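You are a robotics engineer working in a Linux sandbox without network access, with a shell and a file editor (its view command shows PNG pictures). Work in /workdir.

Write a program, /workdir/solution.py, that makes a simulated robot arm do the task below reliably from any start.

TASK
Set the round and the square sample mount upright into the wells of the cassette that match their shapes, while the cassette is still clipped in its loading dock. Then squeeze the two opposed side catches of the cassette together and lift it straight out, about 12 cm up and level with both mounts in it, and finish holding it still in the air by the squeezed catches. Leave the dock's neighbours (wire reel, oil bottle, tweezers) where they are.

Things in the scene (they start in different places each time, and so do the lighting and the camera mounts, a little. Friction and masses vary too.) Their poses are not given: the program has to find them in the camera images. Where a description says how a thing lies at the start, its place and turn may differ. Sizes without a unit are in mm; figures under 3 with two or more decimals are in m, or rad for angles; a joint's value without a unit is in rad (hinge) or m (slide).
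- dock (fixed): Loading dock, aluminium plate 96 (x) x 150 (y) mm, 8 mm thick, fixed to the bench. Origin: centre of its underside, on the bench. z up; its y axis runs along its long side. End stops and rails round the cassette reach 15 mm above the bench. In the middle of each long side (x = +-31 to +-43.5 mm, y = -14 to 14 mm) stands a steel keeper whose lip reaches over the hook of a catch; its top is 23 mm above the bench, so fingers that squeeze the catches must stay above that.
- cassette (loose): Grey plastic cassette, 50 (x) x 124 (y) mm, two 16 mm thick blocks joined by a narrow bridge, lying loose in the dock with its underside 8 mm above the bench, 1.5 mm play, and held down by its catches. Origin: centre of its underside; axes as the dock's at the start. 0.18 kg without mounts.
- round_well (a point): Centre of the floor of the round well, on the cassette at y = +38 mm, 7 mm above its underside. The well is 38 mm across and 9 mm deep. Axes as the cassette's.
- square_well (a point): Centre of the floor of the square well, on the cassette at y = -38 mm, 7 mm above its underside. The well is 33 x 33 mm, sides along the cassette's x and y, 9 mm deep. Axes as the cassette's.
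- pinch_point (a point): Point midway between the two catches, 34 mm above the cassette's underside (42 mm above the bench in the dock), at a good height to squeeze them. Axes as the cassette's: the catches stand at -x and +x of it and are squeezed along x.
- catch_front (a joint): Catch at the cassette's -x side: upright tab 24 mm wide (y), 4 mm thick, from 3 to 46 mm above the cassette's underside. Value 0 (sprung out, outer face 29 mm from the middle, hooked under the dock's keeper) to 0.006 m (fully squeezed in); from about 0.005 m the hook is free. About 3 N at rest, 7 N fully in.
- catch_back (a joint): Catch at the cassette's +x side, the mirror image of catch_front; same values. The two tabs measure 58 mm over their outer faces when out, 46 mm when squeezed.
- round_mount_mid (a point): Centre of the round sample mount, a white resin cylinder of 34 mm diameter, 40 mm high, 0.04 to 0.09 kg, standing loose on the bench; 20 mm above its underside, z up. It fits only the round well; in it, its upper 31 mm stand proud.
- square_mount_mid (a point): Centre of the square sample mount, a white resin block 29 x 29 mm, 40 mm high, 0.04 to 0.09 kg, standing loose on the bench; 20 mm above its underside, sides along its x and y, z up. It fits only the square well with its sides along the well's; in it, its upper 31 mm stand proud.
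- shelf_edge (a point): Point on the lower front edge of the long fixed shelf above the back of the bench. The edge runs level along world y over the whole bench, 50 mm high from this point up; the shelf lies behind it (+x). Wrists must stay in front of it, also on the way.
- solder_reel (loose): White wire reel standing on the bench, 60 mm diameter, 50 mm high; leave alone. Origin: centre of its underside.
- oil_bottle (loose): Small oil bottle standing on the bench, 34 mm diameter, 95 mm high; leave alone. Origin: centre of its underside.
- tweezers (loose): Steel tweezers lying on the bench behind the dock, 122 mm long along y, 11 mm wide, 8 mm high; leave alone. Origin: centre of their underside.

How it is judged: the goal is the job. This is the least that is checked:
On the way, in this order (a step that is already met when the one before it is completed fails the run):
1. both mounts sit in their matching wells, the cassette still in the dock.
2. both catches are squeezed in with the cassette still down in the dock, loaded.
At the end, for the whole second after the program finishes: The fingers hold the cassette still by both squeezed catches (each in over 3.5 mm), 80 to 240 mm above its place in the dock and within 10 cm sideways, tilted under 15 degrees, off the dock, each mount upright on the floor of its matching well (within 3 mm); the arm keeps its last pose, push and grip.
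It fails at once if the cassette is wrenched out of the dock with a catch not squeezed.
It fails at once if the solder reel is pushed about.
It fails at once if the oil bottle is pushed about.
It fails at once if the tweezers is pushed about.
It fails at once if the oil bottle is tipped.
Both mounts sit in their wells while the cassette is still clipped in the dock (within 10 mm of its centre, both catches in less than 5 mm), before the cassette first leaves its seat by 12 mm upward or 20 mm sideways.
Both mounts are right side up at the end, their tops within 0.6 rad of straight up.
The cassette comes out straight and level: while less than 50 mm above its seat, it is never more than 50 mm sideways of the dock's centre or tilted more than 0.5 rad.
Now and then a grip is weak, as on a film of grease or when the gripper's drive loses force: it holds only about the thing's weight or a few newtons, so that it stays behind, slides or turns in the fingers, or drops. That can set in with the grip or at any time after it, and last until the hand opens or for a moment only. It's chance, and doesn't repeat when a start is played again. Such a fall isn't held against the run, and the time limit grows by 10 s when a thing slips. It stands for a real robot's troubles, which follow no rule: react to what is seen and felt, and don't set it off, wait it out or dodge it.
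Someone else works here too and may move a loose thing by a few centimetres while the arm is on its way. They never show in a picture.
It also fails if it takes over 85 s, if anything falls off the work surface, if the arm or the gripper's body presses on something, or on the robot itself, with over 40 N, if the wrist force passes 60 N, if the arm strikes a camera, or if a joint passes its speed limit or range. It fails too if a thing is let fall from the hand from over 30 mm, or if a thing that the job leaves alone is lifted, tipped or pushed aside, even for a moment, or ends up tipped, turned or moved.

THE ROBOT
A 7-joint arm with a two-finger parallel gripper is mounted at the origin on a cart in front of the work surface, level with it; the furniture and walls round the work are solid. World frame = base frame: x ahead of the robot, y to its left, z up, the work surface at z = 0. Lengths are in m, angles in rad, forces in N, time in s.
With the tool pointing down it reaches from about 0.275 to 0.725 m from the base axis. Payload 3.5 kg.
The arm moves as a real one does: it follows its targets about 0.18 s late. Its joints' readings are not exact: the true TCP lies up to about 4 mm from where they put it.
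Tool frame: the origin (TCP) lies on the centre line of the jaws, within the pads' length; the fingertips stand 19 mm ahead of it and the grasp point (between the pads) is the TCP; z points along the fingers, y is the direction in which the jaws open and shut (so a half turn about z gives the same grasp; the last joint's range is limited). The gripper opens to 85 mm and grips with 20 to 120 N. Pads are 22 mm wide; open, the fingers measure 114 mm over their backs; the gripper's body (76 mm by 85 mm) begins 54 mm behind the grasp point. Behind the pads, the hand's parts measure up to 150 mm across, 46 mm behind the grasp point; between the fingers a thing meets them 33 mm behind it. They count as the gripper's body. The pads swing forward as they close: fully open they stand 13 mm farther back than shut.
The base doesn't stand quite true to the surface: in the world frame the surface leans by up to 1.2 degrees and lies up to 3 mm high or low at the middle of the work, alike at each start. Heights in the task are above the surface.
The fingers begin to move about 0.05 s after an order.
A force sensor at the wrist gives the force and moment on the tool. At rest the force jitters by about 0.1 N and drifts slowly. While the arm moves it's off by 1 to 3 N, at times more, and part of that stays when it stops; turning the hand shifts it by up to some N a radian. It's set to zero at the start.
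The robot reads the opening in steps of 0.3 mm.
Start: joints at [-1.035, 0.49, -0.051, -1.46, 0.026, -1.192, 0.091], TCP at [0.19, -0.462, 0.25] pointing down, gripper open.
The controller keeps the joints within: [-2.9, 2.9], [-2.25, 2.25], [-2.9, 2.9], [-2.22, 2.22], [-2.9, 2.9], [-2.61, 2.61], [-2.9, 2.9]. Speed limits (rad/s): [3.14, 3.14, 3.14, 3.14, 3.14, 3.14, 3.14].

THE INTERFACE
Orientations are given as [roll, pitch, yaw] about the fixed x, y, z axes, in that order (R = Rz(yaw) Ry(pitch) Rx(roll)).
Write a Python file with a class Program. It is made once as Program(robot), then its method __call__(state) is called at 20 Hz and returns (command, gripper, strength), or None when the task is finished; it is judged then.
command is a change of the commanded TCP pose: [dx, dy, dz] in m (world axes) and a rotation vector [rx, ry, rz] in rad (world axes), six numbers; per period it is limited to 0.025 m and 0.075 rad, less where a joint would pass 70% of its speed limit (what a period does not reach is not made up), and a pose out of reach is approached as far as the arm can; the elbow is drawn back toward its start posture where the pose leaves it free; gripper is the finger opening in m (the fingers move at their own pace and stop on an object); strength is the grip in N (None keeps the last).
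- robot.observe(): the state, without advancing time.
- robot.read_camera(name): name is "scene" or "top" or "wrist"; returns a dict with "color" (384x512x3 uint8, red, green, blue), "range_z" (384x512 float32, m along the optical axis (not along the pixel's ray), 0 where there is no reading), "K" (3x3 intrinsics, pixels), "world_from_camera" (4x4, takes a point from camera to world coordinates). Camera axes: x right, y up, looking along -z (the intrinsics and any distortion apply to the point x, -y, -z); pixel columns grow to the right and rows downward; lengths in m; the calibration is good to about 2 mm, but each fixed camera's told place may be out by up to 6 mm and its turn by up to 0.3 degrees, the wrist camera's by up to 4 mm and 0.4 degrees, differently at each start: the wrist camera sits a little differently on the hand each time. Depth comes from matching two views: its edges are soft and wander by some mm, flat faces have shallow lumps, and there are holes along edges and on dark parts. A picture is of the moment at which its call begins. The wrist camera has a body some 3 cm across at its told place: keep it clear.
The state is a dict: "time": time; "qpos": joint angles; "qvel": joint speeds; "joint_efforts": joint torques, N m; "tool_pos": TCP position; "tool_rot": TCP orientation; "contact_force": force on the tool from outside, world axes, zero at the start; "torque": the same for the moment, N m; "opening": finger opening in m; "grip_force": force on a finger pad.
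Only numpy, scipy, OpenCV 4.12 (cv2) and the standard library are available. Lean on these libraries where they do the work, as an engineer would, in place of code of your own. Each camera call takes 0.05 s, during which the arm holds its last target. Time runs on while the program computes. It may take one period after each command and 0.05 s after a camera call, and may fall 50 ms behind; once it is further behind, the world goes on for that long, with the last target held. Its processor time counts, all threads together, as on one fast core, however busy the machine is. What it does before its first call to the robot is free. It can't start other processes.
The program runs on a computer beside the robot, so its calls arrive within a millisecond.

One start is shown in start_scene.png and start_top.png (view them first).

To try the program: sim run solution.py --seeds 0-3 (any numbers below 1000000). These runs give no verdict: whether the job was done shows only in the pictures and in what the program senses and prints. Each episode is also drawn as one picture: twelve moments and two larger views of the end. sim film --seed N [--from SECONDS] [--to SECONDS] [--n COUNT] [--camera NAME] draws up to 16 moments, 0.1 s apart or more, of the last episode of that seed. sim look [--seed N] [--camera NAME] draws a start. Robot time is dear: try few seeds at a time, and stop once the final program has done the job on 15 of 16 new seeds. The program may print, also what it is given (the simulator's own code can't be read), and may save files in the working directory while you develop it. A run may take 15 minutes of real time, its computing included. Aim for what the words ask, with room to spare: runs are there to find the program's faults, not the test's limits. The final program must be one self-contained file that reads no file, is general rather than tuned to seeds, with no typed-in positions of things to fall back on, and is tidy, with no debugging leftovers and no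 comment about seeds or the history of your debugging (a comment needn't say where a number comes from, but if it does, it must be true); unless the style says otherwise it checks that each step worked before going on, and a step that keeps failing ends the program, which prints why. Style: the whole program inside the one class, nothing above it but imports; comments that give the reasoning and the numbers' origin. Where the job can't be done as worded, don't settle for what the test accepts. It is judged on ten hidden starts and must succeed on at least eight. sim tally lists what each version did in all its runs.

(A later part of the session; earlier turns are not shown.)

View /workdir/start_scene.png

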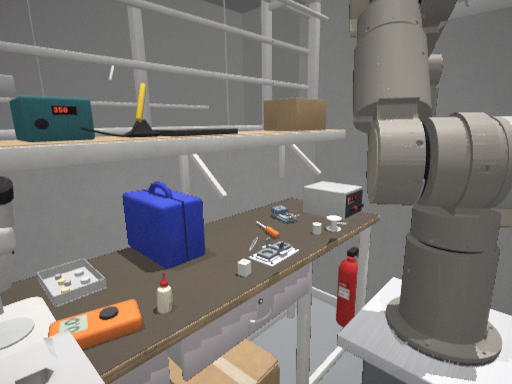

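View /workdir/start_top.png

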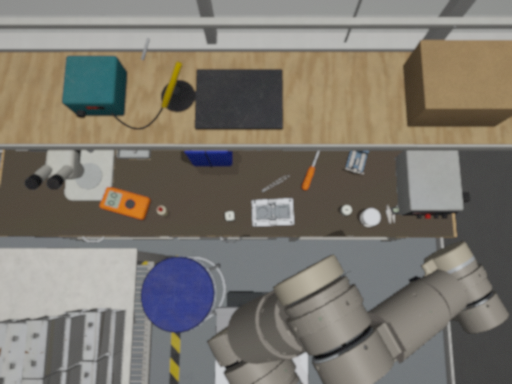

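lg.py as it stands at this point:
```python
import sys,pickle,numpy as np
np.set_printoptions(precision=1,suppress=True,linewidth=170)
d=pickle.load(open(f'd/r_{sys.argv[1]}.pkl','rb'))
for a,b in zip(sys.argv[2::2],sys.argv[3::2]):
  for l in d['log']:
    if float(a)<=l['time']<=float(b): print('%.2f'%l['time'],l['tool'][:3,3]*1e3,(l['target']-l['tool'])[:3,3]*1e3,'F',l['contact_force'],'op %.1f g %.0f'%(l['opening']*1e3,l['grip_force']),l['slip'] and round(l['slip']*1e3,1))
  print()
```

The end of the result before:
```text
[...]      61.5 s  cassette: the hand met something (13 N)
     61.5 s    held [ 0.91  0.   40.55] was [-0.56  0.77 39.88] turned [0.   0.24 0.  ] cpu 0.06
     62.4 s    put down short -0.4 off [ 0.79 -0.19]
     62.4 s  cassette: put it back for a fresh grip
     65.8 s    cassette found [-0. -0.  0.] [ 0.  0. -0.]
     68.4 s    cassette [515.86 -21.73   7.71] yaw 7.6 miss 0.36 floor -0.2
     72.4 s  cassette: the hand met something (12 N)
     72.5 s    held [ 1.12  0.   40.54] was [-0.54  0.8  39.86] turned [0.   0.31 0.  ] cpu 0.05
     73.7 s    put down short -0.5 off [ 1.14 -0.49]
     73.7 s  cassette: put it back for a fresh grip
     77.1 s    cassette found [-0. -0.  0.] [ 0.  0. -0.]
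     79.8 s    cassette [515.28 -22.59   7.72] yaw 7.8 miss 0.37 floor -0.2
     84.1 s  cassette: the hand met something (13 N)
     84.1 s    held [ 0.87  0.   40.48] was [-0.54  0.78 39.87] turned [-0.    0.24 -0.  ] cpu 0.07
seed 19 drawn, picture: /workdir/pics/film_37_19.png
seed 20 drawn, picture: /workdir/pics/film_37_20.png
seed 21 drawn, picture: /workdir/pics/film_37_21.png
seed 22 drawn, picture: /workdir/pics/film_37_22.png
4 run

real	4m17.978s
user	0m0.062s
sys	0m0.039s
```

```bash
cd /workdir; ls -la d/r_*; ulimit -f; python3 lg.py 48579 36.3 39.6 18.5 19.4; cat > rd.py <<'E'
import pickle,pickletools
E
```

```text
-rw-r--r-- 1 agent agent 67108864 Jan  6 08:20 d/r_23956.pkl
-rw-r--r-- 1 agent agent 34397720 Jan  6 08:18 d/r_48579.pkl
-rw-r--r-- 1 agent agent 67108864 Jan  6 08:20 d/r_73750.pkl
unlimited
36.34 [542.2  76.   45.1] [-0.  -1.7 -0.3] F [-0.4 -0.   0.1] op 76.0 g 0 None
36.39 [542.2  76.   45. ] [-0.  -1.7 -0.2] F [-0.2 -0.3  0.2] op 76.0 g 0 None
36.44 [542.1  75.8  44.9] [ 0.  -1.6 -0.1] F [-0.4 -0.1  0.4] op 76.0 g 0 None
36.49 [542.1  75.6  44.9] [ 0.1 -1.3  0. ] F [-0.2 -0.3  0.1] op 76.0 g 0 None
36.54 [542.   75.4  44.8] [ 0.1 -1.1  0.1] F [-0.2 -0.1  0.3] op 76.0 g 0 None
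36.59 [542.   75.4  44.7] [ 0.2 -1.1  0.2] F [-0.3 -0.3  0.5] op 76.0 g 0 None
36.64 [542.   75.3  44.7] [ 0.2 -1.1  0.2] F [-0.1  0.2  0.4] op 70.2 g 0 None
36.69 [541.9  75.4  44.6] [ 0.2 -1.1  0.3] F [-0.3 -0.1  0.2] op 65.2 g 0 None
36.74 [541.9  75.4  44.5] [ 0.3 -1.1  0.4] F [-0.3  0.1  0.4] op 64.9 g 0 None
36.79 [541.9  75.3  44.5] [ 0.3 -1.1  0.4] F [-0.3 -0.1  0.6] op 64.9 g 0 None
36.84 [541.8  75.3  44.4] [ 0.3 -1.1  0.5] F [-0.1 -0.1  0.3] op 64.9 g 0 None
36.89 [541.8  75.3  44.4] [ 0.4 -1.1  0.6] F [-0.2 -0.2  0.6] op 64.9 g 0 None
36.94 [541.8  75.3  44.3] [ 0.4 -1.   0.9] F [-0.2 -0.3  0.4] op 63.9 g 0 None
36.99 [541.8  75.3  44.3] [ 0.4 -1.   1.2] F [-0.2  0.1  0.6] op 62.6 g 0 None
37.04 [541.7  75.3  44.2] [ 0.5 -1.   1.5] F [-0.3 -0.2  0.4] op 61.5 g 0 None
37.09 [541.7  75.3  44.2] [ 0.5 -1.   1.7] F [-0.2 -0.2  0.4] op 60.2 g 0 None
37.14 [541.9  75.2  44.3] [ 0.3 -1.   1.9] F [ 0.3 -0.3  0.7] op 59.1 g 0 None
37.19 [541.9  75.2  44.5] [ 0.2 -0.9  1.9] F [ 0.  -0.3 -1.7] op 57.8 g 2 None
37.24 [542.1  75.3  44.8] [ 0.1 -1.1  1.7] F [-0.1  0.2 -2.2] op 56.8 g 3 None
37.29 [542.2  75.5  45.1] [-0.  -1.2  1.7] F [-0.2 -0.2 -2.6] op 55.4 g 4 None
37.34 [542.1  75.5  45.4] [ 0.1 -1.3  1.6] F [-0.2 -0.2 -2.7] op 54.4 g 4 None
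37.39 [541.9  75.5  45.6] [ 0.3 -1.3  1.6] F [-0.3 -0.2 -2.6] op 53.1 g 4 None
37.44 [541.8  75.5  45.9] [ 0.4 -1.2  1.5] F [-0.4 -0.1 -2.5] op 52.0 g 5 None
37.49 [541.9  75.5  46.2] [ 0.3 -1.2  1.3] F [-0.5 -0.1 -2.6] op 50.7 g 5 None
37.54 [541.9  75.4  46.5] [ 0.3 -1.2  1.2] F [-0.4 -0.2 -2.8] op 49.6 g 6 None
37.59 [541.9  75.4  46.7] [ 0.3 -1.1  1. ] F [-0.3 -0.2 -2.5] op 48.3 g 6 None
37.64 [541.9  75.4  47. ] [ 0.3 -1.1  0.8] F [-0.4 -0.3 -2.7] op 47.3 g 6 None
37.69 [542.   75.4  47.2] [ 0.2 -1.1  0.5] F [-0.2  0.2 -2.6] op 45.9 g 7 None
37.74 [542.   75.4  47.4] [ 0.2 -1.1  0.4] F [-0.2 -0.2 -2.7] op 44.9 g 16 None
37.79 [542.2  75.4  47.6] [ 0.  -1.1  0.1] F [ 0.3  0.1 -2.7] op 44.1 g 29 None
37.84 [542.4  75.4  47.9] [-0.2 -1.1 -0.2] F [ 0.3 -0.2 -1.5] op 43.3 g 41 None
37.89 [542.3  75.4  47.9] [-0.1 -1.1 -0.2] F [-0.6  0.3  0.9] op 43.3 g 42 None
37.94 [542.3  75.4  47.9] [-0.1 -1.1 -0.1] F [-0.6 -0.2  1.5] op 43.3 g 42 None
37.99 [542.3  75.4  47.9] [-0.1 -1.1 -0.1] F [-0.7  0.   1.2] op 43.3 g 42 None
38.04 [542.3  75.4  47.8] [-0.1 -1.1 -0.1] F [-0.6  0.1  2.9] op 43.3 g 42 None
38.09 [542.3  75.4  47.8] [-0.1 -1.1 -0.1] F [-0.5  0.2  3.3] op 43.3 g 42 None
38.14 [542.3  75.4  47.8] [-0.1 -1.1 -0.1] F [-0.3  0.2  3.7] op 43.3 g 42 None
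38.24 [542.3  75.4  47.8] [-0.1 -1.1  0.1] F [-0.4  0.3  5.2] op 43.3 g 43 None
38.29 [542.3  75.4  47.8] [-0.1 -1.1  0.5] F [-0.2  0.3  5.7] op 43.3 g 43 None
38.34 [542.3  75.4  47.8] [-0.1 -1.1  1.3] F [-0.1  0.   4.3] op 43.3 g 43 None
38.39 [542.3  75.4  47.8] [-0.1 -1.1  2.3] F [ 0.4 -0.   2.4] op 43.3 g 42 None
38.49 [541.7  75.4  47.9] [ 0.5 -1.1  3.6] F [-0.2 -0.1 -2.5] op 43.3 g 41 None
38.54 [541.3  75.4  48. ] [ 0.9 -1.1  5.1] F [-0.3 -0.1 -2.8] op 43.0 g 41 None
38.59 [541.2  75.4  48.5] [ 1.  -1.1  6.4] F [ 0.2 -0.2 -3.1] op 43.0 g 41 None
38.64 [541.1  75.3  49.4] [ 1.  -1.1  7.3] F [ 0.1 -0.7 -2.9] op 43.0 g 41 None
38.74 [541.   75.1  52. ] [ 1.2 -0.9  6.6] F [ 0.4 -0.5 -2.9] op 43.0 g 41 None
38.79 [541.   75.2  53.2] [ 1.2 -0.9  7.1] F [ 0.5 -0.5 -2.7] op 43.0 g 41 None
38.84 [540.7  75.2  54.3] [ 1.5 -0.9  7.6] F [-0.3  0.1 -2.8] op 43.0 g 41 None
38.89 [540.5  75.2  55.6] [ 1.7 -0.9  7.6] F [-0.7 -0.3 -3. ] op 43.0 g 41 None
38.99 [541.3  75.4  59.2] [ 0.9 -1.1  5.2] F [-0.5  0.3 -2.7] op 43.0 g 41 None
39.04 [541.8  75.4  60.6] [ 0.4 -1.1  4.4] F [-0.1  0.  -2.6] op 43.0 g 41 None
39.09 [541.9  75.5  61.7] [ 0.3 -1.2  3.8] F [-0.2  0.3 -2.7] op 43.0 g 41 None
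39.14 [541.7  75.4  62.6] [ 0.4 -1.1  3.1] F [-0.6 -0.2 -2.7] op 43.0 g 41 None
39.24 [541.9  75.3  64.3] [ 0.3 -1.   1.4] F [ 0.2 -0.  -2.5] op 43.0 g 41 None
39.29 [542.   75.3  64.8] [ 0.2 -1.   0.9] F [ 0.  -0.2 -2.6] op 43.0 g 41 None
39.34 [542.   75.3  65.1] [ 0.2 -1.   1. ] F [-0.4 -0.  -3. ] op 43.0 g 41 None
39.39 [541.9  75.2  65.3] [ 0.3 -0.9  1.7] F [ 0.  -0.2 -2.9] op 43.0 g 41 None
39.49 [541.8  75.1  65.5] [ 0.4 -0.8  3.1] F [-0.2 -0.3 -2.9] op 43.0 g 41 None
39.54 [541.8  75.2  65.7] [ 0.4 -0.9  5.3] F [-0.  -0.3 -3. ] op 43.0 g 41 None
39.59 [541.8  75.4  66. ] [ 0.5 -1.1  8.2] F [-0.1 -0.2 -3.1] op 43.0 g 41 None

18.50 [555.4 110.4  54.6] [ 0.2 -1.1 -2.4] F [ 0.1 -0.4 -0.2] op 32.7 g 40 None
18.55 [555.4 110.4  54.1] [ 0.2 -1.1 -2.6] F [ 0.2 -0.2 -0.4] op 32.7 g 40 None
18.60 [555.5 110.4  53.6] [ 0.2 -1.1 -2.8] F [-0.1  0.2 -0.2] op 32.7 g 40 None
18.70 [555.5 110.4  52.3] [ 0.2 -1.1 -2.3] F [-0.1  0.1 -0.4] op 32.7 g 40 None
18.75 [555.4 110.4  51.8] [ 0.2 -1.1 -2.4] F [ 0.1 -0.1 -0.5] op 32.7 g 40 None
18.80 [555.4 110.4  51.3] [ 0.2 -1.1 -2.6] F [-0.  -0.1 -0.3] op 32.7 g 40 None
18.85 [555.5 110.4  50.8] [ 0.1 -1.1 -2.8] F [ 0.  -0.4 -0.2] op 32.7 g 40 None
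18.95 [555.6 110.5  49.9] [0.  0.  0.4] F [-2.9 -0.2  6.9] op 32.7 g 40 None
19.00 [555.7 110.4  49.8] [-0.1  0.   0.5] F [-3.9 -0.2 14.8] op 32.7 g 41 None
19.05 [555.7 110.4  49.8] [-0.1  0.   0.5] F [-4.7  0.1 14.7] op 32.7 g 41 None
19.10 [555.8 110.7  49.3] [-0.1 -0.3  1. ] F [ 0.6 -0.1 -0.1] op 38.5 g 0 None
19.15 [555.5 111.1  49.3] [ 0.1 -0.7  0.9] F [-0.9 -0.2 -0.2] op 45.9 g 0 None
19.20 [556.1 111.6  49.9] [-0.5 -1.1  0.4] F [0.4 0.1 0.7] op 53.1 g 0 None
19.25 [556.1 111.7  49.9] [-0.5 -1.2  0.3] F [0.2 0.1 0.1] op 53.9 g 0 None
19.30 [555.9 111.6  50.1] [-0.3 -1.2  0.2] F [-0.3 -0.2  0.2] op 54.1 g 0 None
19.35 [555.9 111.6  50.2] [-0.3 -1.1  0.3] F [ 0.1 -0.1  0.5] op 54.1 g 0 None
19.40 [555.8 111.6  50.1] [-0.1 -1.1  2.1] F [-0.1 -0.3  0.3] op 54.1 g 0 None
```

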